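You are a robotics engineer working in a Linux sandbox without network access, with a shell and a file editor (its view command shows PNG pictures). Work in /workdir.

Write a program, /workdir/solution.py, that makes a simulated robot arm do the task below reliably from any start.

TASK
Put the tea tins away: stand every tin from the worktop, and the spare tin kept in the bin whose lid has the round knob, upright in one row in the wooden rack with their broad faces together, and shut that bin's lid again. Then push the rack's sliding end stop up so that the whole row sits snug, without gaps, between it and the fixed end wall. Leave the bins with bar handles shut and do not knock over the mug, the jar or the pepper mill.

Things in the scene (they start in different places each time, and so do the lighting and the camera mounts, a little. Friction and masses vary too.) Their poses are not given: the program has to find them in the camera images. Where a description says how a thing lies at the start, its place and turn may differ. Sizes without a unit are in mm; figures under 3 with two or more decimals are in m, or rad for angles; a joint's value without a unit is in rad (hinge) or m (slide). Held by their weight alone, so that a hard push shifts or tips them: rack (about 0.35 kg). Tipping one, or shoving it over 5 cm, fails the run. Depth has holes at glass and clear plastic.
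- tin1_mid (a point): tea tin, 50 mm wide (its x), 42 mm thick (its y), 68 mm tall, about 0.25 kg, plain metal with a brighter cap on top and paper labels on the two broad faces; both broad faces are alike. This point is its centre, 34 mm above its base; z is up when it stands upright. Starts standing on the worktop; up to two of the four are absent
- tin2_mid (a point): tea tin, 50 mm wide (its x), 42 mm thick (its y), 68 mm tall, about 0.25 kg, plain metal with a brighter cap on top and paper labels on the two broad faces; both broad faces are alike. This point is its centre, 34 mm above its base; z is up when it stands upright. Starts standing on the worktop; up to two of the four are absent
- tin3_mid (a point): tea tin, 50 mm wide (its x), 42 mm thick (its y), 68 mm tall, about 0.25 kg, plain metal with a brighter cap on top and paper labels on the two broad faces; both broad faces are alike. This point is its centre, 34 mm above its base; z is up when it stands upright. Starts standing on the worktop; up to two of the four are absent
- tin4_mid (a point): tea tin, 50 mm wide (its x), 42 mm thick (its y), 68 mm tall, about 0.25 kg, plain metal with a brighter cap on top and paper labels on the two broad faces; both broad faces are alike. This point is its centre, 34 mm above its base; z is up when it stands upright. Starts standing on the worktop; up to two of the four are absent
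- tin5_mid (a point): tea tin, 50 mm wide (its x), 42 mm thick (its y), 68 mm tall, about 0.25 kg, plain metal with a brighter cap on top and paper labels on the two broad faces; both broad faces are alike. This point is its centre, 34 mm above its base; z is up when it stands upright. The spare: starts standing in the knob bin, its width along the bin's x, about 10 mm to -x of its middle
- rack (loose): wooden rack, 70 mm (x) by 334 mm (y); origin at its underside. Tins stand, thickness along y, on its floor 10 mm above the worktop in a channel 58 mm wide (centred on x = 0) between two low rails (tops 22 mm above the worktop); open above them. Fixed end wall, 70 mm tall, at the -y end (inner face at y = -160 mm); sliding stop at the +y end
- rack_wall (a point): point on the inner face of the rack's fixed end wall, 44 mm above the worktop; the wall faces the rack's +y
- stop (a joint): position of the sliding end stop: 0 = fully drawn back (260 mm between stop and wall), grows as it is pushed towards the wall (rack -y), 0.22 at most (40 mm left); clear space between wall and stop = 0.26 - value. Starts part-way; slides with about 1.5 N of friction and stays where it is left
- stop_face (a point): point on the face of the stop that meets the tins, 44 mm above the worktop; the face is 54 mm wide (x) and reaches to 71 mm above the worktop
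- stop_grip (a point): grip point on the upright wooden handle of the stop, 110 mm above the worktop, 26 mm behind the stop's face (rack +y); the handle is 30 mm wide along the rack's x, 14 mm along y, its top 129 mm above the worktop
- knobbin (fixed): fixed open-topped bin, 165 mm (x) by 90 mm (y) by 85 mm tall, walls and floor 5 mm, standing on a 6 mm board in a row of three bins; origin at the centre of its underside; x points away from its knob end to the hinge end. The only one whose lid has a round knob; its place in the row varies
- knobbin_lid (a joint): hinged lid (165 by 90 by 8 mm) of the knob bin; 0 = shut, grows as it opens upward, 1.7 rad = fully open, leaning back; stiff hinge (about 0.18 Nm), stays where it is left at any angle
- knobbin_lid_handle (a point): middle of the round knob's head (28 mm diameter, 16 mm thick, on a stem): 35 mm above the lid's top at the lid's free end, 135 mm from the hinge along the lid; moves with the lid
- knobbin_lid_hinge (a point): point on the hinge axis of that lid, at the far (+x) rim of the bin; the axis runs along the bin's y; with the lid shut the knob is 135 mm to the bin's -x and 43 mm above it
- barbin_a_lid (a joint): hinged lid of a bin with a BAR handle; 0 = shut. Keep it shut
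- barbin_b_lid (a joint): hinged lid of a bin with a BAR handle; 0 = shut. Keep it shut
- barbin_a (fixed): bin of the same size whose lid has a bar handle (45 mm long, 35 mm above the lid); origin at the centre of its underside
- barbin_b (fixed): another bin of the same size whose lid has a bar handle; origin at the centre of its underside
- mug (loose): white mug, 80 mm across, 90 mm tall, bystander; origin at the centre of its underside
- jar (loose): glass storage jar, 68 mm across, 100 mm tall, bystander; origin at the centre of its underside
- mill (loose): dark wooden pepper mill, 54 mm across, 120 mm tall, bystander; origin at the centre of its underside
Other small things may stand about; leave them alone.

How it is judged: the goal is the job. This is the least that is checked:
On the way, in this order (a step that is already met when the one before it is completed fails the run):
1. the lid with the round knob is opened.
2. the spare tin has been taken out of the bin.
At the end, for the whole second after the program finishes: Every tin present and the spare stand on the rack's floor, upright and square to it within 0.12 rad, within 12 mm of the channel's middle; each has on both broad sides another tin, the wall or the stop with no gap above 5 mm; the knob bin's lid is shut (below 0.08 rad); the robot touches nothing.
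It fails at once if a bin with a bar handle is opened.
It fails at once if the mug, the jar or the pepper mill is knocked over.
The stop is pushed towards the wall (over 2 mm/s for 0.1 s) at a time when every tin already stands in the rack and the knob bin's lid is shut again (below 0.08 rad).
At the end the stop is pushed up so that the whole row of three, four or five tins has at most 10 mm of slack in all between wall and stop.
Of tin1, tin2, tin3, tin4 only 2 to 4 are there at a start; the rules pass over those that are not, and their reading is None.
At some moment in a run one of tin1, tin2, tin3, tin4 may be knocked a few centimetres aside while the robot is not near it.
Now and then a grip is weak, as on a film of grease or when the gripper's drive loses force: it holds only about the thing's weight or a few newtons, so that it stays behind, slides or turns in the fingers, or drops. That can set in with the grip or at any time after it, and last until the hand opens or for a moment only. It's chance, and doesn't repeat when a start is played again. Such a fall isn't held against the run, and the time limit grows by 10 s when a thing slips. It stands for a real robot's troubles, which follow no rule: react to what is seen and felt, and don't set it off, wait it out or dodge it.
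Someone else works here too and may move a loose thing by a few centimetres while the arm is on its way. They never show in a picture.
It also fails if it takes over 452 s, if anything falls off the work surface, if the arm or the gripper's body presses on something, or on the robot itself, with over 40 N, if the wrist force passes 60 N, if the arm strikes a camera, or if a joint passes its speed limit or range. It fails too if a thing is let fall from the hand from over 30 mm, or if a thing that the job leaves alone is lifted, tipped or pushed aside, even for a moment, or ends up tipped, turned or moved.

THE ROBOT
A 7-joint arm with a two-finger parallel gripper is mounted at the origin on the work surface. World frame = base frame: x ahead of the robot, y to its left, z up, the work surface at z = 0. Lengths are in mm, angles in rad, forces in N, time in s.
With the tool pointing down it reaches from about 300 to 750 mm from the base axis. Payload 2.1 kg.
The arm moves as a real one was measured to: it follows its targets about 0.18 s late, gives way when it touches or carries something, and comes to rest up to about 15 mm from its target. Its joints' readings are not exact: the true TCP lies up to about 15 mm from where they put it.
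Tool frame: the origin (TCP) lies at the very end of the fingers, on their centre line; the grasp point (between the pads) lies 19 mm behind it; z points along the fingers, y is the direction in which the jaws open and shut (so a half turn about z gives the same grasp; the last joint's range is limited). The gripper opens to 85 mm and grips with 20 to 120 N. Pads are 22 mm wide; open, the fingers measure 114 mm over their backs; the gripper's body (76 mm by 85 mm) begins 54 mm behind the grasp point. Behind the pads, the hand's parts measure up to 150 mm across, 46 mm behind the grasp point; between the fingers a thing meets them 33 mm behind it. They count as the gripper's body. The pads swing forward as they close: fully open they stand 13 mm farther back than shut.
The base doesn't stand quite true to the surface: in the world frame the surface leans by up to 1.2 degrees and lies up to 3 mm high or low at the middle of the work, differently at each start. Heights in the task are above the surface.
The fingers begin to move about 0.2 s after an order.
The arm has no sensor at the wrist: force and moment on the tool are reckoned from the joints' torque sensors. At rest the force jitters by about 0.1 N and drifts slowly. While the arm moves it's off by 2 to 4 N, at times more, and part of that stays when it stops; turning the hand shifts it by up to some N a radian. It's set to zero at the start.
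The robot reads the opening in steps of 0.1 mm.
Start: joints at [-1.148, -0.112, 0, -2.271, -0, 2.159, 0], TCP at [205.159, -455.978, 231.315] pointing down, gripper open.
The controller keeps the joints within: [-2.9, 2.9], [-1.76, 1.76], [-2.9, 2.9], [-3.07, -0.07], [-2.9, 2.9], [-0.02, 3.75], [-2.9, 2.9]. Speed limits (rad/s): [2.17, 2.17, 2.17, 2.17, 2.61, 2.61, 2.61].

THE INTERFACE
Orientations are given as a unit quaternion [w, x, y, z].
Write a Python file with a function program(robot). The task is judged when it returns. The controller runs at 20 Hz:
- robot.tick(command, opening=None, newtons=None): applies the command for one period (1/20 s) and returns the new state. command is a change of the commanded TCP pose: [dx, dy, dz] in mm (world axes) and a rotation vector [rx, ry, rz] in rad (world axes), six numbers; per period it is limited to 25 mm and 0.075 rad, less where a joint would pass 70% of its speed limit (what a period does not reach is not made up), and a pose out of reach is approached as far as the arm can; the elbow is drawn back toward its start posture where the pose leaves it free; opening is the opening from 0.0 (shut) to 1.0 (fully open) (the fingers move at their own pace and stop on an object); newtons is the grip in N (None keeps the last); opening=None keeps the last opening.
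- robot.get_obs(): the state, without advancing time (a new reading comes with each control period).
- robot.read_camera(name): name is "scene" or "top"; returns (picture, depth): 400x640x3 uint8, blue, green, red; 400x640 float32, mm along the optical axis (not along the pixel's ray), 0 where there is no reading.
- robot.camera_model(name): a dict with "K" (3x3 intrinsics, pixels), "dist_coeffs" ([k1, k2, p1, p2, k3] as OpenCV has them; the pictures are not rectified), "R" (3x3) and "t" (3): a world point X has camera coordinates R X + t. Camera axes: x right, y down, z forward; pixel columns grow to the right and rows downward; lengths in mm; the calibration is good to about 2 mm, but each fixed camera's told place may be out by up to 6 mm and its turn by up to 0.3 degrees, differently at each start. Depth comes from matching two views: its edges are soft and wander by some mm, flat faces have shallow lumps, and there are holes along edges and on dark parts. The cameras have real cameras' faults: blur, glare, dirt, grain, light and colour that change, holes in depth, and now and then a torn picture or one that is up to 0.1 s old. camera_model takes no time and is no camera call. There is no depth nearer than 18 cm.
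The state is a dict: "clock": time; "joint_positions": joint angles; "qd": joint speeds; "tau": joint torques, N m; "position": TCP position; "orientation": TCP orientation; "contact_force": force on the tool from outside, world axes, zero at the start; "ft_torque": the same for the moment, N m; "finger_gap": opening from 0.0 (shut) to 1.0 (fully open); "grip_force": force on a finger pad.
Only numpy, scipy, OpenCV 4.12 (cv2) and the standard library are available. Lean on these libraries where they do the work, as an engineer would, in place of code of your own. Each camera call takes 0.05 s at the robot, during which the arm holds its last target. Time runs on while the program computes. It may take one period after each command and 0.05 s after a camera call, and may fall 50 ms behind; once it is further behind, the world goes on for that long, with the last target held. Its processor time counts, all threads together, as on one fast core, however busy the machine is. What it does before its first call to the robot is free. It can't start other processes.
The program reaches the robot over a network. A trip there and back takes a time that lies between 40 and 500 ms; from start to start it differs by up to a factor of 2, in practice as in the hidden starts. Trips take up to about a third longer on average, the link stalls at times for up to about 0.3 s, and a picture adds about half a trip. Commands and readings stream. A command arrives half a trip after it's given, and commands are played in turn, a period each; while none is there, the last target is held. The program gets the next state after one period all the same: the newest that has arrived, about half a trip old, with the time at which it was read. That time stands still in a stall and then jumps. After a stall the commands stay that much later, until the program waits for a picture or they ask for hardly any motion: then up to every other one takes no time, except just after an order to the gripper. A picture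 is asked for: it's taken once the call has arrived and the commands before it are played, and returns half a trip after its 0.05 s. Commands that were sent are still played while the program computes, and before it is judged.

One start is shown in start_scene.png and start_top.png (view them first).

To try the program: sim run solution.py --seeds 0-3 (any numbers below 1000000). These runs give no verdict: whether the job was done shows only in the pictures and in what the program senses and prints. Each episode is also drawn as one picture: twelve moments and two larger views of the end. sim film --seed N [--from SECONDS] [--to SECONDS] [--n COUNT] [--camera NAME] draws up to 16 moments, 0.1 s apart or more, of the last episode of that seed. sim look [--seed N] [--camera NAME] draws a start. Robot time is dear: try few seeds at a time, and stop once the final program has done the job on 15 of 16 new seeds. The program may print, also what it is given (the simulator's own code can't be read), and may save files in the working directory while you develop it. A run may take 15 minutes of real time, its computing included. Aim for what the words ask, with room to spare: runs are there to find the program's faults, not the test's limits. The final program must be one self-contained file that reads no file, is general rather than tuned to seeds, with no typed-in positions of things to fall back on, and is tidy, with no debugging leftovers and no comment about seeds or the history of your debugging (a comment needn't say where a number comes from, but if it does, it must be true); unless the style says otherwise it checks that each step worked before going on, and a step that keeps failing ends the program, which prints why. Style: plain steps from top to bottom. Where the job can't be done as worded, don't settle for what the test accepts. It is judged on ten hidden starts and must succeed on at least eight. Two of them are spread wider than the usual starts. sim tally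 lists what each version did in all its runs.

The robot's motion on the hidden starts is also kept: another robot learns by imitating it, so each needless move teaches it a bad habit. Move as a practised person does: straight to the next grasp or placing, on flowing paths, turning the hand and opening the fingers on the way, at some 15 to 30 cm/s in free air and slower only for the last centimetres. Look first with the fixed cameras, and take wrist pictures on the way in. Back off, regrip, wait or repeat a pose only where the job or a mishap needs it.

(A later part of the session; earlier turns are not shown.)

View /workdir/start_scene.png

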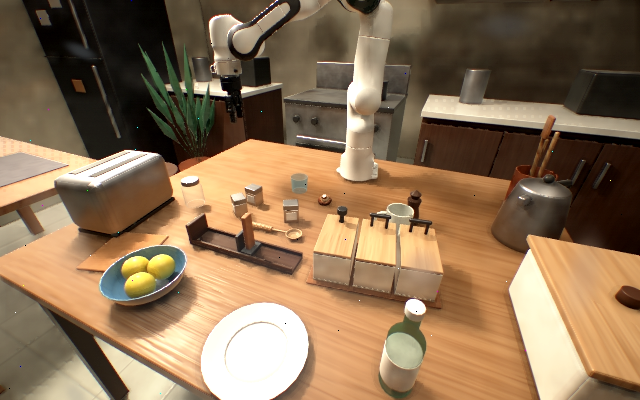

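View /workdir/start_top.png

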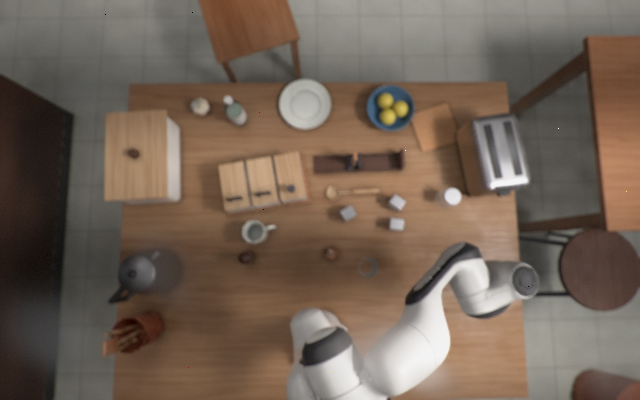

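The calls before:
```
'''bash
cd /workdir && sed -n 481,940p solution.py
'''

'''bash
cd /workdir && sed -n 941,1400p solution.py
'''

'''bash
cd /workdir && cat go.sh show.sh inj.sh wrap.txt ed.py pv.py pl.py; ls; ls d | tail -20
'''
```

```text
    """Roughly how far the elbow is from straight, for a hand pose; 0 is out of reach."""
    wrist = pose[:3] - TOOL * hand_axes(pose)[:, 2]
    return 2 * np.arccos(min(np.hypot(np.hypot(*wrist[:2]) - 88, wrist[2] - 333) / 719, 1))


def jaw_yaw(direction, place, near):
    """Of the yaws that put the jaws along `direction`, the nearest to `near` that the last joint allows."""
    centred = np.arctan2(place[1], place[0]) - np.pi / 2
    yaws = [yaw for yaw in direction + np.pi * np.arange(-4, 5) if abs(yaw - centred) < 2.6]
    return min(yaws, key=lambda yaw: abs(yaw - near))


class Arm:
    """Moves the hand along smooth paths in the worktop frame, leading the commands by what the arm gives way."""

    def __init__(self, robot):
        self.robot, self.state = robot, robot.get_obs()
        self.level, self.lift = np.eye(3), np.zeros(3)
        self.error = np.zeros(6)                # the hand as seen, less the hand as the joints report it
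        self.sent = self.reported()
        self.joints = np.array(self.state["joint_positions"], float)
        self.goal = self.pose()
        self.rubbing = np.zeros(7)
        self.load, self.eased_load = np.zeros(3), np.zeros(3)   # the force that the hand is to exert
        self.opening, self.newtons = FULL_GAP, 60.0
        self.trip = 0.3

    def reported(self):
        quaternion = np.roll(self.state["orientation"], -1)
        return np.array(self.state["position"], float), Rotation.from_quat(quaternion).as_matrix()

    def pose(self):
        """Where the hand is."""
        position, axes = self.reported()
        rough_yaw = np.arctan2(position[1], position[0]) - np.pi / 2 - self.state["joint_positions"][6]
        return hand_pose(self.level @ position + self.lift + self.error[:3], turn(self.error[3:]) @ self.level @ axes, rough_yaw)

    def gap(self):
        return self.state["finger_gap"] * FULL_GAP

    def correct(self, change):
        """The hand was seen this far (shift, turn) from where it was thought to be."""
        self.error += change
        self.goal += change[[0, 1, 2, 5, 3, 4]]

    def picture(self, camera):
        before = self.state["clock"]
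        view = View(camera, *self.robot.read_camera(camera.name))
        self.state = self.robot.get_obs()
        self.trip += 0.3 * (np.clip((self.state["clock"] - before - PERIOD) / 1.5, 0.05, 0.6) - self.trip)
        return view

    def tick(self, velocity=np.zeros(6), acceleration=np.zeros(6)):
        """One period towards `goal`, which moves with this velocity and acceleration."""
        self.joints[2] *= 0.97                  # the controller draws the elbow back
        position, axes, flange, tool = kinematics(self.joints)
        inverse = np.linalg.pinv(tool) * [1e-3, 1e-3, 1e-3, 1, 1, 1]
        self.joints += inverse @ np.r_[self.sent[0] - position, turn_between(axes, self.sent[1])]
        to_joints = inverse[:, [0, 1, 2, 5, 3, 4]]
        speeds = to_joints @ velocity
        self.rubbing += (np.sign(speeds) - self.rubbing) * np.minimum(np.abs(speeds) * PERIOD / 0.003, 0.5)
        self.eased_load += 0.3 * (self.load - self.eased_load)
        torque = (self.rubbing * np.where(self.rubbing > 0, FRICTION_FORWARD, FRICTION_BACK)
                  + (JOINT_DAMPER + flange.T @ FLANGE_DAMPER @ flange) @ speeds
                  + flange.T @ FLANGE_MASS @ flange @ to_joints @ acceleration + tool[:3].T @ self.eased_load)
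        lead = tool @ np.linalg.solve(JOINT_SPRING + flange.T @ FLANGE_SPRING @ flange, torque)
        position = self.level.T @ (self.goal[:3] - self.error[:3] - self.lift) + 1000 * lead[:3]
        axes = turn(lead[3:]) @ self.level.T @ turn(-self.error[3:]) @ hand_axes(self.goal)
        step = np.r_[position - self.sent[0], turn_between(self.sent[1], axes)]
        step /= max(1, np.linalg.norm(step[:3]) / 22, np.linalg.norm(step[3:]) / 0.07, *np.abs(inverse @ step) / JOINT_STEP)
        self.sent = self.sent[0] + step[:3], turn(step[3:]) @ self.sent[1]
        self.state = self.robot.tick(step, self.opening / FULL_GAP, self.newtons)

    def move(self, waypoints, opening=None, stop_if=None, then=None, newtons=20.0):
        """Flow through (pose, speed) waypoints; False if `stop_if`, or a change in force over `newtons`, ended it.

        The fingers go to `opening` once the first waypoint is passed; `then` is called as the hand arrives.
        """
        poses, times, ends = [self.goal], [0.0], []
        for end, speed in waypoints:
            for pose in np.linspace(poses[-1], end, int(np.linalg.norm((end - poses[-1])[:3]) / 30) + 2)[1:]:
                leg = pose - poses[-1]
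                times.append(times[-1] + max(np.linalg.norm(leg[:3]) / speed, np.linalg.norm(leg[3:]) / TURNING,
                                             abs(elbow_bend(pose) - elbow_bend(poses[-1])) / 0.85, 1e-6))
                poses.append(pose)
            ends.append(times[-1])
        ticks = np.linspace(0, times[-1], int(np.ceil(times[-1] / PERIOD)) + 1)[1:]
        ahead = list(np.transpose([np.interp(ticks, times, column) for column in np.transpose(poses)]))
        window, before, done, left = [poses[0]] * len(SMOOTHING), poses[0], True, len(SMOOTHING)
        now, force = before, np.array(self.state["contact_force"])
        on_first_leg = (ticks > ends[0]).sum()
        while left:
            if opening is not None and done and len(ahead) <= on_first_leg:
                self.opening, opening = opening, None
            window = window[1:] + [ahead.pop(0) if ahead else window[-1]]
            after, self.goal = SMOOTHING @ window, now.copy()
            left -= not ahead
            if left == 4 and done and then:
                then()
            self.tick((after - before) / (2 * PERIOD), (after - 2 * now + before) / PERIOD ** 2)
            before, now = now, after
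            felt = np.array(self.state["contact_force"])
            pushed = np.linalg.norm(felt - force) > newtons and np.linalg.norm(felt) > np.linalg.norm(force)
            if done and (pushed or stop_if and stop_if()):
                ahead, done = [], False
        self.goal = now.copy()
        return done

    def hold(self, seconds):
        for _ in range(round(seconds / PERIOD)):
            self.tick()

    def settle(self):
        """Wait until the readings show the end of the last move."""
        until = self.state["clock"] + self.trip
        for _ in range(30):
            self.tick()
            if self.state["clock"] > until and np.abs(kinematics(self.joints)[3][:3] @ self.state["qd"]).max() < 0.012:
                break

    def exert(self, force):
        self.load = np.array(force, float)

    def shut(self, newtons):
        self.opening, self.newtons = 0.0, newtons

    def wait_for_grip(self):
        """Wait until the fingers have stopped; returns the gap. A grip that feels weak is taken afresh."""
        for tries_left in (1, 0):
            gaps = [self.gap()]
            while len(gaps) < 50:
                self.tick()
                gaps.append(self.gap())
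                if gaps[-1] < 3 or self.state["grip_force"] > 0.5 * self.newtons and gaps[-2] - gaps[-1] < 0.4:
                    return self.gap()
                if len(gaps) > 8 and gaps[0] - gaps[-9] > 3 and gaps[-9] - gaps[-1] < 0.4:
                    break
            if tries_left:
                self.release(self.gap() + 12)
                self.settle()
                self.shut(self.newtons)
        return self.gap()

    def release(self, gap):
        self.opening = gap
        self.exert(np.zeros(3))
        self.hold(0.3)

    def can_reach(self, poses):
        """Whether the joints can follow these poses, one after the other, with some room to their limits."""
        joints, start = self.joints.copy(), self.goal
        for end in poses:
            for pose in np.linspace(start, end, 14):
                joints[2] *= 0.9
                position, axes, _, tool = kinematics(joints)
                joints += np.linalg.pinv(tool) @ np.r_[(pose[:3] - position) / 1000, turn_between(axes, hand_axes(pose))]
                if np.any(joints < JOINT_LOW + 0.2) or np.any(joints > JOINT_HIGH - 0.2) or elbow_bend(pose) < 0.3:
                    return False
            start = end
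        return True


# ---------------------------------------------------------------- the job

Grasp = namedtuple("Grasp", "room pose gap depth across")


def loose_tin(pose, base=0.0, lean=(0.0, 0.0)):
    """A tin still to be stowed: (x, y, yaw, height of its base, lean about x, lean about y)."""
    return np.r_[pose[:3], base, lean[:2]]


class Job:
    def __init__(self, robot):
        self.scene = Camera(robot.camera_model("scene"), "scene", blur=0.5)
        self.top = Camera(robot.camera_model("top"), "top", blur=0.8)
        self.arm = Arm(robot)
        self.view = self.points = None          # the latest scene picture
        self.heights = self.fixtures = None     # height maps: of everything now, and of what is not to be handled
        self.rack = self.bins = self.knob_bin = None
        self.lid = 0.0
        self.tins, self.total = [], 0           # the loose tins; the number there are in all
        self.stowed, self.row = 0, 0.0          # the tins in the rack; how far from the wall they reach
        self.spare_listed = self.holding = False
        self.last_held = None                   # where a held tin was last felt
        self.setbacks = 0

    def setback(self, what):
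        self.setbacks += 1
        print("Setback:", what)
        if self.setbacks > 9:
            raise Failure(f"too many setbacks, the last being that {what}")

    # ------------------------------------------------------------ looking

    def survey(self):
        """Find the worktop, the bins, the rack and the tins with both cameras; returns what is missing, if anything."""
        arm = self.arm
        scene, top = arm.picture(self.scene), arm.picture(self.top)
        R, t = scene.level()
        arm.level, arm.lift = R @ arm.level, R @ arm.lift + t
        arm.goal = arm.pose()
        top.level()
        self.view, self.points = scene, scene.cloud()
        outline = spot_bins(height_map(top.cloud(edge=100)))
        if outline is None:
            return "the bins"
        self.bins = fit(lambda p, v: bins_distance(p, v, self.scene.eye), around(self.points, outline, 190), outline,
                        (10, 10, 0.03), (25, 10, 5))
        self.top.eye[:2] += self.bins[:2] - outline[:2]
        from_above = top.cloud(edge=100)
        self.knob_bin = spot_knob_bin(np.vstack([self.points, from_above]), self.bins)
        if self.knob_bin is None:
            return "a lid with a knob"
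        self.rack = spot_rack(height_map(from_above))
        if not self.see_rack():
            return "the rack"
        self.see_hand((30, 12, 5))
        self.heights = np.zeros(MAP_SHAPE, np.float32)
        self.note_obstacles(top, top.cloud(edge=35))
        self.note_obstacles(scene, self.points)
        for x, y, radius, height in scene.glassware():
            row, column = cell_of(np.array([x, y]))
            if self.heights[row, column] < 30:
                cv2.circle(self.heights, (int(column), int(row)), int(radius / CELL), float(height), -1)
        self.tins = self.find_new_tins([scene, top])
        self.total = len(self.tins) + 1
        self.fixtures = self.heights.copy()
        mark(self.fixtures, self.rack, (-42, 42, -180, 168), 0)
        for tin in self.tins:
            mark(self.fixtures, tin, (-38, 38, -34, 34), 0)
        return None if self.tins else "any tin on the worktop"

    def find_new_tins(self, views, near=None):
        """The tins standing on the worktop that are not yet listed; all within reach, or those round `near`."""
        found = []

        def is_new(place):
            on_rack = np.all(np.abs(to_local([*place[:2], 0], self.rack)[:2]) < (45, 185))
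            on_bins = np.all(np.abs(to_local([*place[:2], 0], self.bins)[:2]) < (105, 168))
            listed = any(apart(place, tin) < 30 for tin in self.tins + found)
            return np.hypot(*place[:2]) < 760 and not (on_rack or on_bins or listed)

        for view in views[::-1]:
            points, least_cover = (view.cloud(edge=100), 0.7) if view.camera is self.top else (view.cloud(), 0.42)
            points = points[points[:, 2] < 160] if near is None else around(points[points[:, 2] < 85], near, 170)
            for centre in filter(is_new, spot_tin_tops(height_map(points), least_cover)):
                tin = measure_tin([Patch(each, centre) for each in views], centre)
                if tin is not None and is_new(tin):
                    found.append(loose_tin(tin))
        return found if near is None else sorted(found, key=lambda tin: apart(tin, near))

    def look(self):
        """Take a scene picture with the hand at rest; measure the hand and bring the height map up to date."""
        self.arm.hold(0.1)
        for _ in range(3):
            self.view = self.arm.picture(self.scene)
            self.points = self.view.cloud()
            if self.see_hand():
                self.note_obstacles(self.view, self.points)
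                return
        raise Failure("the scene camera does not show the hand")

    def look_at_rack(self):
        """Look, and measure the rack and the row in it; False if a tin of the row is missing or askew."""
        for _ in range(3):
            self.look()
            if self.see_rack():
                return self.see_row()
        raise Failure("the scene camera does not show the rack")

    def see_hand(self, gates=(14, 5)):
        pose, gap = self.arm.pose(), self.arm.gap()
        axes = hand_axes(pose)
        points = (around(self.points, backed(pose, 110), 170) - pose[:3]) @ axes
        x, y, z = points.T
        wrist_button = (x + y > 15) & (z < -160)
        points = points[(np.hypot(x, y) < 95) & (z > -228) & (z < (8 if self.arm.opening else -42)) & ~wrist_button]

        def distance(p, v):
            return hand_distance((p - v[:3]) @ turn(v[3:]), gap)

        change = fit(distance, points, np.zeros(6), (6, 6, 6, 0.012, 0.012, 0.007), gates)
        if (np.abs(distance(points, change)) < 3).sum() < 150:
            return False
        self.arm.correct(np.r_[axes @ change[:3], axes @ change[3:]])
        return True

    def see_rack(self):
        """Fit the rack where it was; if it is not there, search for it. The tins in it are left out of the fit."""
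        def distance(p, v):
            return rack_distance(p, v, self.scene.eye)

        def refit(start):
            if start is None:
                return None
            points = around(self.points, start, 210)
            x, y, z = to_local(points, start).T
            tins = (np.abs(x) < 29) & (y > WALL_Y - 3) & (y < WALL_Y + min(self.row, start[3]) + 4) & (self.stowed > 0)
            points = points[(z < 135) & ~tins]
            rack = fit(distance, points, start, (5, 5, 0.03, 10), (20, 8, 4))
            x, y, z = to_local(points[np.abs(distance(points, rack)) < 3], rack).T
            handle, wall, rail = z > 80, (y < WALL_Y + 3) & (z > 28), (x > 31) & (z < 20)
            signs = [(rail & (y < -150)).sum() > 3, (rail & (y > 142)).sum() > 3, wall.sum() > 10]
            return rack if handle.sum() > 15 and rail.sum() > 100 and sum(signs) >= 2 else None

        rack = refit(self.rack)
        if rack is None:
            rack = refit(spot_rack(height_map(self.points[self.points[:, 2] < 135])))
        if rack is not None:
            self.rack = np.r_[rack[:2], wrap(rack[2]), rack[3]]
        return rack is not None

    def in_channel(self):
        """The latest points between wall and stop, and their place across, from the wall, and over a tin's top."""
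        points = around(self.points, self.rack, 190)
        x, y, z = (to_local(points, self.rack) - [0, WALL_Y, RACK_FLOOR + TALL]).T
        keep = (np.abs(x) < 32) & (y > 3) & (y < self.rack[3] - 1) & (z > -52) & (z < (8 if self.holding else 25))
        return points[keep], x[keep], y[keep], z[keep]

    def see_row(self):
        """Measure how far the tins in the rack reach; False if that is too short for them, or one is askew."""
        points, _, y, z = self.in_channel()
        tops = np.sort(y[np.abs(z) < 4])
        self.row = 0.0
        if len(tops) > 20:
            start = np.r_[to_world([0, WALL_Y + tops[-5] + 2 - THICK / 2, 0], self.rack)[:2], self.rack[2]]
            last = points[(z < 5) & (y > tops[-5] - THICK + 6)]
            tin = fit(lambda p, v: tin_distance(p, v, self.scene.eye, RACK_FLOOR), last, start, (4, 4, 0.03), (8, 4))
            self.row = min(to_local([*tin[:2], 0], self.rack)[1] + THICK / 2 - WALL_Y, self.rack[3])
        return self.row > self.stowed * THICK - 15 and (self.holding or not self.sort_row()[1])

    def sort_row(self):
        """Where along the channel each tin ends: a list for those that stand flat on its floor, and one for the others."""
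        _, x, y, z = self.in_channel()
        middle = (np.abs(x) < 17) & (z > -40)
        flat, askew, end = [], [], self.rack[3]
        while (middle & (y < end)).sum() > 20:
            end = np.sort(y[middle & (y < end)])[-8]
            top = middle & (y > end - 30) & (y < end - 6)
            if top.sum() < 15:
                end -= 5
                continue
            height = np.median(z[top])
            top &= np.abs(z - height) < 6
            level = abs(height) < 4.5 and top.sum() > 8 and abs(np.polyfit(x[top], z[top], 1)[0]) < 0.18
            (flat if level else askew).append(end)
            end -= THICK - 3
        return flat, askew

    def see_tin_again(self, tin):
        """Update a tin's pose from the latest picture, in case it has been moved."""
        pose, _, pixels, agreeing = match_standing(Patch(self.view, tin), tin[:3])
        if pixels > 70 and agreeing > 0.75 and apart(pose, tin) < 8:
            tin[:3] = (tin[:3] + pose) / 2 if apart(pose, tin) < 3 else pose
            return
        self.unlist(tin)
        found = self.find_new_tins([self.view], near=tin)
        if found:
            tin[:] = found[0]
        elif self.view.sees_past(to_world(list(product((-10, 10), (-8, 8), [TALL - 8])), tin)).any():
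            raise TinLost(tin)
        self.tins.append(tin)

    def see_held_tin(self, depth):
        """Place of the held tin's middle in the tool frame, and its turn about the jaws' axis."""
        pose = self.arm.pose()
        axes = hand_axes(pose)
        points, eye = (around(self.points, pose, 80) - pose[:3]) @ axes, (self.scene.eye - pose[:3]) @ axes
        points = points[(np.abs(points[:, 1]) < 33) & (points[:, 2] > -48) & (points[:, 2] < TALL - depth + 12)]
        points = points[hand_distance(points, self.arm.gap()) > 4]
        box = (-THICK / 2, THICK / 2, -WIDE / 2, WIDE / 2, -TALL / 2, TALL / 2)

        def distance(p, v):
            swing = turn([0, v[3], 0])
            return face_distance((p - v[:3]) @ swing, [box], (eye - v[:3]) @ swing)

        start = np.array([0, 0, TALL / 2 - depth, 0])
        held = fit(distance, points, start, (6, 1, 6, 0.06), (22, 9, 4))
        return held if (distance(points, held) < 3).sum() > 60 else start

    def see_lid(self):
        points = to_local(around(self.points, self.knob_bin, 150), self.knob_bin) - HINGE
        points = points[(np.abs(points[:, 1]) < 40) & (points[:, 2] > -5) & (np.linalg.norm(points, axis=1) > 50)][::2]

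        def distance(p, v):
            return box_distance(p @ turn([0, v[0], 0]), [(-165, 0, -45, 45, 8, 8)])

        angle = max(np.arange(0, 1.75, 0.05), key=lambda a: (distance(points, [a]) < 4).sum())
        self.lid = max(fit(distance, points, [angle], [0.1], (6,))[0], 0.0)

    def see_spare(self, view):
        """The tin standing in the open bin, seen from above; or None."""
        def inside(points):
            return np.all(np.abs(to_local(points, self.knob_bin)[..., :2]) < (72, 35), axis=-1)

        points = view.cloud(edge=45)
        points = points[inside(points) & (np.abs(points[:, 2] - BIN_FLOOR - TALL) < 6)]
        if len(points) < 40:
            return None
        centre = np.median(points, axis=0)
        spare = measure_tin([Patch(view, centre, BIN_FLOOR, inside)], centre, yaws=[self.knob_bin[2]])
        return None if spare is None else loose_tin(spare, BIN_FLOOR)

    # ------------------------------------------------------------ the height map and paths over it

    def note_obstacles(self, view, points):
        """Clear from the height map what the view shows to be gone, and add what it shows, the robot aside."""
        cells = np.argwhere(self.heights > 25)
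        tops = self.heights[cells[:, 0], cells[:, 1]]
        gone = cells[view.sees_past(np.c_[place_of(cells), tops - 6])]
        self.heights[gone[:, 0], gone[:, 1]] = 0
        pose = self.arm.pose()
        points = points[points[:, 2] < 275]
        x, y, z = ((points - pose[:3]) @ hand_axes(pose)).T
        own = (np.hypot(x, y) < np.where(z < -200, 200, 100)) & (z < 8)
        if self.holding:
            own |= (np.hypot(x, y) < 55) & (z < 65)
        self.heights = np.maximum(self.heights, height_map(points[~own]))

    def mark_rack(self, heights, with_row=True):
        face = WALL_Y + self.rack[3]
        for box, height in (((-35, 35, -170, 160), 22), ((-35, 35, -170, WALL_Y), 70), ((-27, 27, face, face + 10), 71),
                            ((-26, 26, WALL_Y, WALL_Y + self.row * with_row), RACK_FLOOR + TALL),
                            ((-16, 16, face + HANDLE_FRONT, face + HANDLE_BACK), 129)):
            mark(heights, self.rack, box, height)

    def mark_knob_bin(self, heights):
        tip, knob = (to_local(on_lid(p, self.lid, self.knob_bin), self.knob_bin) for p in ([-165, 0, 8], KNOB))
        for box, height in (((-93, 160, -52, 52), 0), ((-83, 83, -45, 45), 91), ((-75, 75, -38, 38), BIN_FLOOR),
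                            ((tip[0] - 8, max(tip[0], 90), -45, 45), tip[2]),
                            ((knob[0] - 14, knob[0] + 14, -14, 14), max(knob[2] + 12, tip[2]))):
            mark(heights, self.knob_bin, box, height)

    def obstacles(self, centre, radius):
        cells = np.argwhere(self.heights > 12)
        return around(np.c_[place_of(cells), self.heights[cells[:, 0], cells[:, 1]]], centre, radius)

    def route(self, goal, drop=10.0):
        """Waypoints to `goal`: straight up, over everything on the way, and the last `drop` straight down."""
        start = self.arm.goal
        length = apart(goal, start)
        shares = np.linspace(0, 1, int(length / 12) + 2)
        poses = start + shares[:, None] * (goal - start)
        x, y, z = self.obstacles((start + goal) / 2, length / 2 + 100)[::2].T
        away = np.hypot(poses[:, :1] - x, poses[:, 1:2] - y)
        below_tcp = np.select([away < 58, away < 80, away < 98], [42.0 if self.holding else 0.0, -45, -170], -1000)
        poses[:, 2] = np.maximum((z + below_tcp + 22).max(axis=1, initial=0), min(start[2], goal[2]))
        poses[0, 2] = max(poses[0, 2], start[2], 90)
        poses[-1, 2] = max(poses[-1, 2], goal[2] + drop)
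        corners = [0]
        while corners[-1] < len(poses) - 1:     # the upper hull of the heights needed
            k = corners[-1]
            slopes = (poses[k + 1:, 2] - poses[k, 2]) / (shares[k + 1:] - shares[k])
            corners.append(len(poses) - 1 - np.argmax(slopes[::-1]))
        return [(poses[0], 0.75 * FAST)] + [(poses[k], FAST) for k in corners[1:]] + [(goal, STEADY)]

    def travel(self, waypoints, opening=None):
        """Move through free air; a held tin must stay in the hand."""
        if not self.carry(waypoints, opening=opening):
```

```text
            raise Failure("the arm ran into something")

    def carry(self, waypoints, **options):
        """Arm.move that breaks off if the held tin leaves the fingers."""
        done = self.arm.move(waypoints, stop_if=self.dropped, **options)
        self.check_grip()
        return done

    def dropped(self):
        if self.holding and self.arm.gap() > THICK - 5:
            self.last_held = self.arm.pose()
        return self.holding and self.arm.gap() <= THICK - 5

    def check_grip(self):
        if self.dropped():
            raise TinLost(self.last_held)

    def free_spots(self):
        """Empty places on the worktop that the scene camera sees; the near and roomy ones first."""
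        room = ndimage.distance_transform_edt(cv2.medianBlur(self.heights, 3) < 11) * CELL
        spots = [spot for spot in place_of(np.argwhere(room[::7, ::7] > 50) * 7)
                 if 350 < np.hypot(*spot) < 600 and abs(spot[1]) < spot[0] and not self.hidden_by_open_lid(spot)]
        return sorted(spots, key=lambda spot: apart(spot, self.arm.goal) - 5 * min(room[cell_of(spot)], 85))

    # ------------------------------------------------------------ the lid

    def at_knob(self, angle):
        """The hand on the knob, jaws along the hinge so that the knob turns between the pads."""
        knob = on_lid(KNOB, angle, self.knob_bin)
        outward = np.clip((np.hypot(*knob[:2]) - 735) / TOOL, 0, 0.22)
        return backed(pose_at(knob, self.knob_bin[2] - np.pi / 2, turn(self.knob_bin[2] * UP) @ [0, -outward, 0]), -15)

    def swing_lid(self, angle):
        """Take the lid by its knob to `angle`."""
        arm = self.arm
        while True:
            self.travel(self.route(raised(self.at_knob(self.lid), 62)), opening=62.0)
            self.look()
            self.see_lid()
            grasp = self.at_knob(self.lid)
            self.mark_knob_bin(self.heights)
            way = [(raised(grasp, 45), STEADY)] if apart(grasp, arm.goal) < 20 else self.route(raised(grasp, 45), drop=0)
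            held = (arm.move(way + [(raised(grasp, 12), STEADY), (grasp, GENTLE)], then=lambda: arm.shut(20), newtons=14)
                    and abs(arm.wait_for_grip() - 27.5) < 5)
            if held:
                angles = np.linspace(self.lid, angle if angle > 0 else -0.04, 24)[1:]
                arm.move([(self.at_knob(a), STEADY if a > 0.1 else 80.0) for a in angles], stop_if=lambda: arm.gap() < 20)
                arm.settle()
                held = arm.gap() > 20
            if held:
                knob = to_local(backed(arm.pose(), 15)[:3], self.knob_bin) - HINGE
                self.lid = max(np.arctan2(knob[2], -knob[0]) - np.arctan2(KNOB[2], -KNOB[0]), 0.0)
                self.mark_knob_bin(self.heights)
            arm.release(62.0)
            if held and abs(self.lid - angle) < (0.1 if angle > 0 else 0.05):
                return
            self.setback("the lid did not follow the hand")
            if not held:
                arm.move([(raised(arm.goal, 65), STEADY)])
                self.look()
                self.see_lid()
                self.mark_knob_bin(self.heights)

    def hidden_by_open_lid(self, place):
        eye, end = to_local(self.scene.eye, self.knob_bin), to_local([*place[:2], TALL / 2], self.knob_bin)
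        share = (HINGE[0] - end[0]) / (eye[0] - end[0])
        return 0 < share < 1 and abs(end[1] + share * (eye[1] - end[1])) < 85

    def find_spare(self):
        """Look into the open bin from above, and for any tin that the arm hid at the start."""
        for _ in range(3):
            view = self.arm.picture(self.top)
            spare = self.see_spare(view)
            if spare is not None:
                self.tins = self.find_new_tins([view]) + [spare]
                self.total, self.spare_listed = self.stowed + len(self.tins), True
                return
            self.stand_aside(self.knob_bin)
        raise Failure("no tin is to be seen standing in the open bin")

    # ------------------------------------------------------------ the stop

    def at_handle(self, space, z=94.0):
        point = to_world([0, WALL_Y + space + (HANDLE_FRONT + HANDLE_BACK) / 2, z], self.rack)
        return pose_at(point, jaw_yaw(self.rack[2], self.rack, self.arm.goal[3]))

    def go_to_stop(self):
        self.travel(self.route(self.at_handle(self.rack[3], 152), drop=6), opening=58.0)
        self.check_row()

    def slide_stop(self, close_up, room=None):
        """From above the handle: push the row snug if `close_up`, then draw the stop back to leave `room` after it."""
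        arm = self.arm
        handle = self.at_handle(self.rack[3])
        way = [(raised(handle, 50), STEADY), (raised(handle, 10), STEADY), (handle, GENTLE)]
        held = arm.move(way, then=lambda: arm.shut(70), newtons=14) and abs(arm.wait_for_grip() - 30) < 4
        press, snug = 22.0, self.stowed * THICK
        while held and close_up:
            # Tins drag on the light rack, so a long push is made in strokes, with a look at the rack between them.
            space, before = max(snug, self.row - 32), self.rack
            held = self.stroke(space, 3 + 1.4 * self.stowed + self.setbacks, press)
            close_up = space > snug
            if held and close_up:
                self.look_at_rack()
                if apart(before, self.rack) > 8:
                    if press > 30:
                        self.let_go_of_stop()
                        raise Failure("the rack slides away when the stop is pushed")
                    press = 36.0
        if held and room:
            held = self.stroke(min(self.row + room, MOST_SPACE), 1.5, 10.0)
        self.let_go_of_stop()
        if not held:
            self.setback("the stop's handle got away")

    def stroke(self, space, force, press):
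        """Slide the gripped stop to `space`, ending with `force`; pressing down keeps the rack from sliding too."""
        arm, way = self.arm, np.sign(space - self.rack[3])
        along = turn(self.rack[2] * UP) @ [0, way, 0]
        arm.exert(1.5 * along - press * UP)
        arm.hold(0.15)
        slow_from = space - way * min(10, abs(space - self.rack[3]))
        arm.move([(self.at_handle(slow_from), 110.0), (self.at_handle(space), 45.0)], stop_if=lambda: arm.gap() < 22,
                 then=lambda: arm.exert(force * along - press * UP), newtons=press + 16)
        arm.hold(0.1 if way < 0 else 0)
        arm.settle()
        self.rack[3] = to_local(arm.pose()[:3], self.rack)[1] - WALL_Y - (HANDLE_FRONT + HANDLE_BACK) / 2
        self.row = min(self.row, self.rack[3])
        return arm.gap() > 22

    def let_go_of_stop(self):
        self.arm.exert(np.zeros(3))
        self.arm.hold(0.1)
        self.arm.release(58.0)
        self.mark_rack(self.heights)

    def has_room(self):
        return self.rack[3] - self.row > THICK + 13

    def make_room(self):
        """Draw the stop back for the tins to come; a row that has been knocked apart is first closed up if need be."""
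        self.go_to_stop()
        to_come = self.total - self.stowed
        if not self.has_room():
            self.slide_stop(close_up=self.row + to_come * (THICK + 2) + 14 > MOST_SPACE, room=to_come * THICK + 36)

    def push_stop_up(self):
        """Push the row snug, if the lid is seen to be shut; True if it then is seen to be snug."""
        self.go_to_stop()
        if self.stowed < self.total:
            raise TinLost(self.rack)
        self.see_lid()
        if self.lid > 0.05:
            self.setback("the lid is not shut")
            return False
        self.slide_stop(close_up=True)
        self.arm.move([(raised(self.arm.goal, 62), STEADY)])
        self.check_row()
        slack = self.rack[3] - self.stowed * THICK
        if slack > 3.5:
            self.setback(f"the row has {slack:.0f} mm of slack")
        return slack <= 3.5

    # ------------------------------------------------------------ the tins

    def unlist(self, tin):
        self.tins = [other for other in self.tins if other is not tin]

    def clearance(self, pose, gap, obstacles):
        """Room round the open hand on its way in along its fingers to `pose`."""
        parts = [(11, gap / 2 + 13.5, 3), (20, gap / 2 + 13, 48), (13, gap / 2 + 32, 53), (20, 68, 85), (38, 38, 120),
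                 (70, 70, 225)]
        boxes = [(-x, x, -y, y, -1000, -z) for x, y, z in parts] + [(-44, 75, -44, 88, -1000, -180)]
        return box_distance((obstacles - pose[:3]) @ hand_axes(pose), boxes).min(initial=50.0)

    def plan_grasp(self, tin):
        """The best grasp from above: across the width, and narrower, higher or off centre if things stand close."""
        obstacles = self.obstacles(tin, 135)
        x, y, z = np.abs(to_local(obstacles, tin)).T
        obstacles = obstacles[(x > WIDE / 2 + 15) | (y > THICK / 2 + 15) | (z > tin[3] + TALL + 17)]
        top = list(product(np.linspace(-WIDE / 2, WIDE / 2, 6), np.linspace(-THICK / 2, THICK / 2, 5), [TALL]))
        obstacles = np.vstack([obstacles] + [to_world(top, other) for other in self.tins if other is not tin])
        near = self.rack[2] - np.pi             # the yaw at the rack; in the bin it keeps the wrist's button off the lid
        near += 0 if tin[3] else 0.45 * (self.arm.goal[3] - near)
        best = -np.inf
        for across in (WIDE, THICK):
            yaw = jaw_yaw(tin[2] + (0 if across == WIDE else np.pi / 2), tin, near)
            middle = pose_at([tin[0], tin[1], tin[3] + TALL / 2], yaw, tin[4:])
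            for play, depth, aside in product((24, 18, 12), (34, 27, 21), (0, 6, -6)):
                pose = backed(middle, TALL / 2 - depth) + np.r_[aside * hand_axes(middle)[:, 0], 0, 0, 0]
                room = self.clearance(pose, across + play, obstacles)
                worth = min(room, 11) + min(room - 3, 0) + 0.25 * play + 0.2 * depth - 0.3 * abs(aside) - 9 * (across < WIDE)
                if worth > best:
                    best, grasp = worth, Grasp(room, pose, across + play, depth, across)
                if room >= 11 and across == WIDE and (play, aside) == (24, 0):
                    return grasp
        return grasp

    def next_tin(self, tins):
        """The nearest of those that the hand has room to grasp across their width."""
        def worth(tin):
            grasp = self.plan_grasp(tin)
            return 100 * min(grasp.room, 8) - 1000 * (grasp.across < WIDE) - apart(tin, self.arm.goal)

        return max(tins, key=worth)

    def grip_tin(self, way, pose, clear):
        """Follow `way`, go in to `pose` from `clear` before it and shut the fingers; returns the gap, or 0 if stopped."""
        arm = self.arm
        way = way + [(backed(pose, clear), STEADY), (backed(pose, 12), STEADY), (pose, GENTLE)]
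        return arm.wait_for_grip() if arm.move(way, then=lambda: arm.shut(60), newtons=14) else 0.0

    def take(self, place):
        self.holding, self.last_held = True, place
        self.arm.exert(TIN_WEIGHT * UP)
        cv2.circle(self.heights, tuple(int(i) for i in cell_of(place)[::-1]), int(37 / CELL), 0.0, -1)
        self.mark_rack(self.heights)
        self.mark_knob_bin(self.heights)

    def pick(self, tin):
        """Grip the tin; returns the grasp, or None if it is to be tried again."""
        arm, grasp = self.arm, self.plan_grasp(tin)
        self.travel(self.route(backed(grasp.pose, grasp.depth + 32)), opening=grasp.gap)
        self.look()
        if not tin[3:].any():
            self.see_tin_again(tin)
            if self.see_rack() and self.see_row() and not self.has_room():
                self.setback("the rack has no room for the next tin")
                return None
        grasp = self.plan_grasp(tin)
        arm.opening = grasp.gap
        way = [] if apart(grasp.pose, arm.goal) < 25 else self.route(backed(grasp.pose, grasp.depth + 25), drop=0)
        gap = self.grip_tin(way, grasp.pose, grasp.depth + 16)
        if abs(gap - grasp.across) > 3.5:
            arm.release(grasp.gap)
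            if abs(gap + grasp.across - WIDE - THICK) > 3.5:
                self.unlist(tin)
                raise TinLost(tin)
            tin[2] += np.pi / 2
            self.setback("a tin was gripped across its other side")
            return None
        self.unlist(tin)
        self.take(tin)
        return grasp

    def lower(self, way, pose):
        """Follow `way` and set the held tin down at `pose`; returns how far above that the hand has stopped."""
        self.carry(way + [(pose, GENTLE)], then=lambda: self.arm.exert(np.zeros(3)), newtons=14)
        self.arm.settle()
        self.check_grip()
        return self.arm.pose()[2] - pose[2]

    def let_go(self, gap):
        self.arm.release(gap)
        self.holding = False

    def place(self, depth):
        """Stand the held tin at the end of the row; False, with the tin still held, if the rack cannot take it."""
        def slot(clear, height):
            yaw = jaw_yaw(self.rack[2], self.rack, self.rack[2] - np.pi)
            pose = pose_at(np.zeros(3), yaw, -held[3] * np.array([np.cos(yaw), np.sin(yaw)]))
            middle = to_world([0, WALL_Y + self.row + THICK / 2 + clear, RACK_FLOOR + TALL / 2 + height], self.rack)
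            return np.r_[middle - hand_axes(pose) @ held[:3], pose[3:]]

        held = np.array([0, 0, TALL / 2 - depth, 0])
        while True:
            self.travel(self.route(slot(6, TALL + 18)))
            in_order = self.look_at_rack()
            self.check_grip()
            if not in_order or not self.has_room():
                return False
            held = self.see_held_tin(depth)
            down = slot(-1, -3)
            way = self.route(slot(6, TALL + 14), drop=0) if apart(down, self.arm.goal) > 22 else [(slot(6, TALL + 8), STEADY)]
            if self.lower(way + [(slot(6, 32), STEADY), (slot(-1, 12), 80.0)], down) < 9.5:
                break
            self.arm.exert(TIN_WEIGHT * UP)
            self.setback("a tin did not go down between the rails")
        obstacles = self.obstacles(down, 130)
        obstacles = obstacles[np.abs(to_local(obstacles, self.rack)[:, 0]) > 40]
        self.let_go(next((gap for gap in (70, 64) if self.clearance(down, gap, obstacles) > 5), 59))
        self.stowed, self.row = self.stowed + 1, self.row + THICK + 2
        self.mark_rack(self.heights)
        return True

    def set_aside(self, grasp):
        """Stand the held tin on a free spot of the worktop, to be picked up again."""
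        for spot in self.free_spots():
            yaw = jaw_yaw(self.rack[2] + (0 if grasp.across == WIDE else np.pi / 2), spot, self.arm.goal[3])
            down = pose_at([*spot, TALL - grasp.depth - 3], yaw)
            if self.clearance(down, 74, self.obstacles(spot, 135)) > 12:
                break
        else:
            raise Failure("there is no free spot to set a tin down")
        self.travel(self.route(raised(down, 45)))
        self.lower([(raised(down, 15), STEADY)], down)
        self.let_go(grasp.across + 20)
        self.tins.append(loose_tin([*spot, self.rack[2]]))
        mark(self.heights, self.tins[-1], (-25, 25, -21, 21), TALL)

    def stow(self, tin):
        """One go at bringing a tin to the rack; one that does not get there is on the list of loose tins again."""
        if not self.has_room():
            self.make_room()
        grasp = self.pick(tin)
        if grasp and not (grasp.across == WIDE and self.place(grasp.depth)):
            self.set_aside(grasp)
            self.setback("a tin had to be set down on the way")
            if grasp.across == WIDE:
                self.make_room()

    # ------------------------------------------------------------ tins that have gone astray

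    def attempt(self, step, *arguments):
        """Do a step; if a tin goes astray in it, find that tin and list it again."""
        while True:
            try:
                return step(*arguments)
            except TinLost as lost:
                self.let_go(74.0 if self.arm.opening == 0 else self.arm.opening)
                self.setback("a tin went astray")
                step, arguments = self.recover, lost.args

    def check_row(self):
        if not self.look_at_rack():
            raise TinLost(self.rack)

    def stand_aside(self, place):
        """Swing the arm away so that both cameras see this place."""
        bearing = np.arctan2(place[1], place[0])
        bearing += -0.85 if bearing > -0.15 else 0.85
        self.travel(self.route(pose_at([400 * np.cos(bearing), 400 * np.sin(bearing), 250], bearing - 2.4), drop=0))

    def missing(self):
        """How many tins are neither stowed, nor listed, nor waiting to be found in the bin."""
        return self.total - self.stowed - len(self.tins) - (not self.spare_listed)

    def recover(self, place):
        """Find the tin that went astray near `place`; afterwards it stands in the rack or is listed as loose."""
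        arm = self.arm
        arm.move([(raised(arm.goal, max(135 - arm.goal[2], 0)), STEADY)])
        self.look_at_rack()
        self.stowed = len(self.sort_row()[0])
        self.tins += self.find_new_tins([self.view], near=place)[:max(self.missing(), 0)]
        if self.missing() <= 0:
            return
        self.stand_aside(place)
        self.look_at_rack()
        self.stowed = len(self.sort_row()[0])
        top = arm.picture(self.top)
        self.note_obstacles(top, top.cloud(edge=35))
        self.tins += self.find_new_tins([self.view, top])
        if self.missing() > 0 and self.spare_listed and self.lid > 1 and not any(tin[3] for tin in self.tins):
            self.tins += [spare for spare in [self.see_spare(top)] if spare is not None]
        if self.missing() <= 0:
            return
        middle, axes = self.find_stray(place, [self.view, top])
        if abs(axes[2, 2]) < 0.72:
            return self.stand_up(middle, axes, cap_end(self.view, middle, axes))
        upside = np.sign(axes[2, 2])
        pose = hand_pose(middle, np.c_[upside * axes[:, 1], axes[:, 0], -upside * axes[:, 2]], 0.0)
        tin = loose_tin([*middle[:2], pose[3]], middle[2] - TALL / 2, pose[4:])
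        self.set_aside(self.pick(tin) or self.pick(tin))

    def find_stray(self, place, views):
        """Middle and axes of the tin nearest to `place` among the things that stand out from what is known."""
        known = self.fixtures.copy()
        self.mark_rack(known, with_row=False)
        self.mark_knob_bin(known)
        for end in self.sort_row()[0]:
            mark(known, self.rack, (-27, 27, WALL_Y + end - THICK + 6, WALL_Y + end - 4), RACK_FLOOR + TALL)
        for tin in self.tins:
            mark(known, tin, (-29, 29, -25, 25), tin[3] + TALL)
        known = cv2.dilate(known, np.ones((5, 5), np.uint8))

        def stands_out(p):
            return p[..., 2] > known[cell_of(p)] + 12

        points = np.vstack([view.cloud(edge=30) for view in views])
        points = points[(points[:, 2] < 190) & stands_out(points)]
        parts = [blob.mean(0) for blob in blobs(height_map(points) > 0) if len(blob) > 80]
        for centre in sorted(parts, key=lambda centre: apart(centre, place))[:3]:
            patches = [Patch(view, centre, inside=lambda p: stands_out(p) | (p[..., 2] < 14), highest=190) for view in views]
            stray = measure_stray(patches, around(points, centre, 55))
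            if stray:
                return stray
        raise Failure("a tin that went astray is not to be found")

    def stand_up(self, middle, axes, cap):
        """Grip a lying tin slantwise and turn it upright; if there is no room for that, lay it where there is."""
        arm = self.arm
        across = int(np.argmin(np.abs(axes[2, :2])))
        size = TIN[across]
        upper = axes[:, 1 - across] * np.sign(axes[2, 1 - across])
        outline = np.r_[middle[:2], np.arctan2(cap[1], cap[0])]
        mark(self.heights, outline, (-TALL / 2 - 9, TALL / 2 + 9, -size / 2 - 9, size / 2 + 9), 0)
        self.mark_rack(self.heights, with_row=False)
        obstacles = self.obstacles(middle, 330)

        def grasps(direction, point):
            for jaws in (axes[:, across], -axes[:, across]):
                pose = hand_pose(point, np.c_[np.cross(jaws, direction), jaws, direction], arm.goal[3])
                if arm.can_reach([raised(pose, 130), pose]):
                    yield pose

        def endings(grasp, tilt, height):
            for spot, side in product(self.free_spots()[:30:3], range(4)):
                yaw = grasp[3] + wrap(np.arctan2(spot[1], spot[0]) + side * np.pi / 2 - grasp[3])
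                pose = pose_at([*spot, height], yaw, tilt * np.array([np.cos(yaw), np.sin(yaw)]))
                if ((tilt or side % 2 == 0) and self.clearance(pose, size + 24, self.obstacles(spot, 330)) > 12
                        and arm.can_reach([raised(grasp, 130), raised(pose, 130), pose])):
                    yield pose

        slantwise = ((grasp, down) for grasp in grasps(-(upper + cap) / np.sqrt(2), middle + 2 * cap - 2 * upper)
                     if self.clearance(grasp, size + 24, obstacles) > 5
                     for down in endings(grasp, np.pi / 4 * np.sign(cap @ hand_axes(grasp)[:, 0]), TALL / 2 - 1))
        flat = ((grasp, down) for grasp in grasps(-upper, middle) for down in endings(grasp, 0.0, TIN[1 - across] / 2 - 3))
        grasp, down = next(slantwise, None) or next(flat, (None, None))
        if grasp is None:
            raise Failure("a tin lies where the hand cannot get at it")
        self.travel(self.route(backed(grasp, 75), drop=70), opening=size + 26)
        self.look()
        if not THICK - 4 < self.grip_tin([], grasp, 50) < WIDE + 4:
            raise TinLost(middle)
        self.take(middle)
        self.travel([(raised(grasp, 120), STEADY)] + self.route(raised(down, 45), drop=85)[1:])
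        self.lower([(raised(down, 15), STEADY)], down)
        self.let_go(size + 26)
        arm.move([(backed(down, 60), STEADY), (pose_at(raised(down, 130)[:3], down[3]), FAST)])
        raise TinLost(down)


def put_tins_away(job):
    # Look at the worktop.
    while missing := job.survey():
        job.setback(f"the cameras do not show {missing}")

    # Open the lid, after stowing any tin that it would hide from the scene camera.
    while len(job.tins) > 1 and (hidden := [tin for tin in job.tins if job.hidden_by_open_lid(tin)]):
        job.attempt(job.stow, job.next_tin(hidden))
    job.swing_lid(LID_OPEN)

    # Stow the tins from the worktop; the stop is drawn back when it is in the way.
    while job.tins:
        job.attempt(job.stow, job.next_tin(job.tins))

    # Stow the spare, shut the lid and push the stop up; go over these again until all is seen to be in order.
    job.find_spare()
    while True:
        while job.tins:
            job.attempt(job.stow, job.next_tin(job.tins))
        if job.lid > 0.05:
            job.swing_lid(0.0)
        if job.attempt(job.push_stop_up):
            break
    print(f"Done: {job.stowed} tins stand in the rack with {job.rack[3] - job.stowed * THICK:.1f} mm of slack.")


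def program(robot):
    try:
```

```text
#!/bin/bash
cd /workdir; cat solution.py wrap.txt $2 > dev.py; sim run dev.py --seeds $1 > out.txt; cat out.txt
for f in $(grep -o '/workdir/d/r_[0-9]*' /workdir/out.txt); do echo "== $f"; cat $f.txt; done
sed "s/= PLAN/= $2/" inj.txt > inj_now.txt; ./go.sh $1 inj_now.txt | grep -v drawn


# ---- dev recorder
import pickle as _pk, time as _t, traceback as _tb
np.set_printoptions(precision=2, suppress=True, linewidth=200)
_LOG = {'ticks': [], 'pics': [], 'ev': []}
_J = []; _F = []
def _say(*a):
    s = '%5.1f ' % _J[0].arm.state['clock'] + ' '.join(str(x) for x in a); _LOG['ev'].append(s); print(s, file=_F[0], flush=True)
def _f(x):
    if isinstance(x, (float, np.floating)): return round(float(x), 2)
    return x
def _wrap(cls, name, extra=None, pre=False):
    f = getattr(cls, name)
    def g(self, *a, **k):
        if cls is Job and not _J: _J.append(self)
        if pre: _say('>>', name, *[_f(x) for x in a if isinstance(x, (float, int, np.ndarray)) and np.size(x) < 10])
        t0 = _t.process_time(); r = f(self, *a, **k)
        if extra: _say(name, _f(r), *[_f(x) for x in extra(self, *a)], 'cpu %.2f' % (_t.process_time() - t0) if name.startswith('see') else '')
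        return r
    setattr(cls, name, g)
_E = np.array([1, 1, 1, 100, 100, 100])
_wrap(Job, 'survey', lambda s: (s.rack, s.knob_bin, s.tins))
_wrap(Job, 'see_hand', lambda s, *a: (s.arm.error * _E, 'track', (s.arm.pose() - s.arm.goal) * _E))
_wrap(Job, 'see_rack', lambda s, *a: (s.rack * [1, 1, 100, 1],))
_wrap(Job, 'see_row', lambda s, *a: (s.row, s.stowed * 42))
_wrap(Job, 'see_held_tin', lambda s, *a: ())
_wrap(Job, 'see_lid', lambda s, *a: (s.lid,))
_wrap(Job, 'see_tin_again', lambda s, t: (t,))
_wrap(Job, 'find_spare', lambda s: (s.tins,))
for _n in ('slide_stop', 'swing_lid', 'pick', 'place', 'recover', 'stand_up', 'set_aside', 'stroke', 'find_stray'):
    if hasattr(Job, _n): _wrap(Job, _n, lambda s, *a: (s.lid,), True)
_wrap(Arm, 'wait_for_grip', lambda s: (s.state['grip_force'], 'track', (s.pose() - s.goal) * _E))
_wrap(Arm, 'settle', lambda s: ('track', (s.pose() - s.goal) * _E, 'F', s.state['contact_force'], s.gap()))
_mv = Arm.move
def _move(self, *a, **k):
    r = _mv(self, *a, **k)
    if not r: _say('MOVE STOPPED', self.goal, self.state['contact_force'], self.gap())
    return r
Arm.move = _move
_tk = Arm.tick
def _tick(self, *a):
    _tk(self, *a); _LOG['ticks'].append((self.goal.copy(), self.pose(), self.state, self.opening, self.error.copy(), self.rubbing.copy(), self.joints.copy(), self.eased_load.copy()))
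Arm.tick = _tick
_pc = Arm.picture
def _picture(self, cam):
    v = _pc(self, cam)
    _LOG['pics'].append((cam.name, v.picture, v.depth, self.state, self.pose(), cam.R.copy(), cam.eye.copy(), len(_LOG['ticks'])))
    return v
Arm.picture = _picture
_prog = program
def program(robot):
    _LOG['models'] = {n: robot.camera_model(n) for n in ('scene', 'top')}
    fn = '/workdir/d/r_%d.pkl' % (_t.time() * 1000 % 1e8); print(fn); _F.append(open(fn[:-3] + 'txt', 'w'))
    try: _prog(robot)
    except Exception: print(_tb.format_exc())
    finally: _pk.dump(_LOG, open(fn, 'wb'))
class Ed:
    def __init__(s,fn='solution.py'): s.fn=fn; s.s=open(fn).read()
    def R(s,a,b):
        assert s.s.count(a)==1,(a,s.s.count(a)); s.s=s.s.replace(a,b)
    def B(s,a,b,new):
        assert s.s.count(a)==1,(a,s.s.count(a)); i=s.s.index(a); j=s.s.index(b,i+1); s.s=s.s[:i]+new+s.s[j:]
    def save(s): open(s.fn,'w').write(s.s)
import sys,pickle,numpy as np,cv2
from solution import *
L=pickle.load(open(sys.argv[1],'rb'))
def view(k):
    n,im,d,st,pose,R,eye,_=L['pics'][k];c=Camera(L['models'][n],n,.5 if n=='scene' else .8);c.R,c.eye=R,eye;return View(c,im,d)
if __name__=='__main__':
  print([(k,p[0],round(p[3]['clock'],1)) for k,p in enumerate(L['pics'])])
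  rows=[]
  for k in map(int,sys.argv[2:]):
    v=view(k);P=v.cloud();H=height_map(P[P[:,2]<140])
    h=cv2.applyColorMap(np.clip(H*1.8,0,255).astype(np.uint8),cv2.COLORMAP_TURBO)[40:220,60:380][:, :]
    im=v.picture[140:320,150:470] if v.camera.name=='scene' else v.picture[110:290,180:500]
    rows.append(cv2.resize(np.hstack([im,h]),None,fx=3,fy=3,interpolation=cv2.INTER_CUBIC))
  cv2.imwrite('pics/p.png',np.vstack(rows))
import sys,pickle,numpy as np
from a1 import plot
L=pickle.load(open(sys.argv[1],'rb'));T=L['ticks']
t=np.array([x[2]['clock'] for x in T]);G=np.array([x[0]-x[4][[0,1,2,5,3,4]] for x in T]);P=np.array([x[1]-x[4][[0,1,2,5,3,4]] for x in T])
a,b=(float(x) for x in sys.argv[2:4]) if len(sys.argv)>2 else (0,999)
dl=min(range(3,14),key=lambda d:np.median(np.abs(P[d:,:3]-G[:-d,:3]).sum(1)));print('delay',dl)
E=P-np.vstack([G[:1]]*dl+[G[:-dl]]);m=(t>a)&(t<b)
v=np.r_[0,np.linalg.norm(np.diff(P[:,:3],axis=0),axis=1)/np.maximum(np.diff(t),.05)]
plot([('pos',t[m],P[m,:3]),('speed',t[m],v[m]),('err',t[m],np.clip(E[m,:3],-12,12)),('rot err',t[m],np.clip(E[m,3:],-.05,.05)),('F',t[m],np.array([x[2]['contact_force'] for x in T])[m]),('grip',t[m],np.array([[x[2]['finger_gap']*85,x[2]['grip_force'],x[3]] for x in T])[m])],'pics/p.png',H=220)
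a1.py
a2.py
a3.py
a4.py
a5.py
b1.py
b2.py
b3.py
c1.py
c2.py
c3.py
d
dev.py
ed.py
exp1.py
go.sh
grab.py
inj.sh
inj.txt
inj_now.txt
out.txt
p1.py
pc.py
per.py
pics
pl.py
pv.py
reg.py
rp.py
show.sh
solution.py
start_scene.png
start_top.png
t1.py
t2.py
vis.py
wrap.txt
r_25246292.pkl
r_25246292.txt
r_25246308.pkl
r_25246308.txt
r_25430491.pkl
r_25430491.txt
r_25430536.pkl
r_25430536.txt
r_25686113.pkl
r_25686113.txt
r_25686148.pkl
r_25686148.txt
r_25686285.pkl
r_25686285.txt
r_25939713.pkl
r_25939713.txt
r_25939760.pkl
r_25939760.txt
r_25941470.pkl
r_25941470.txt
```

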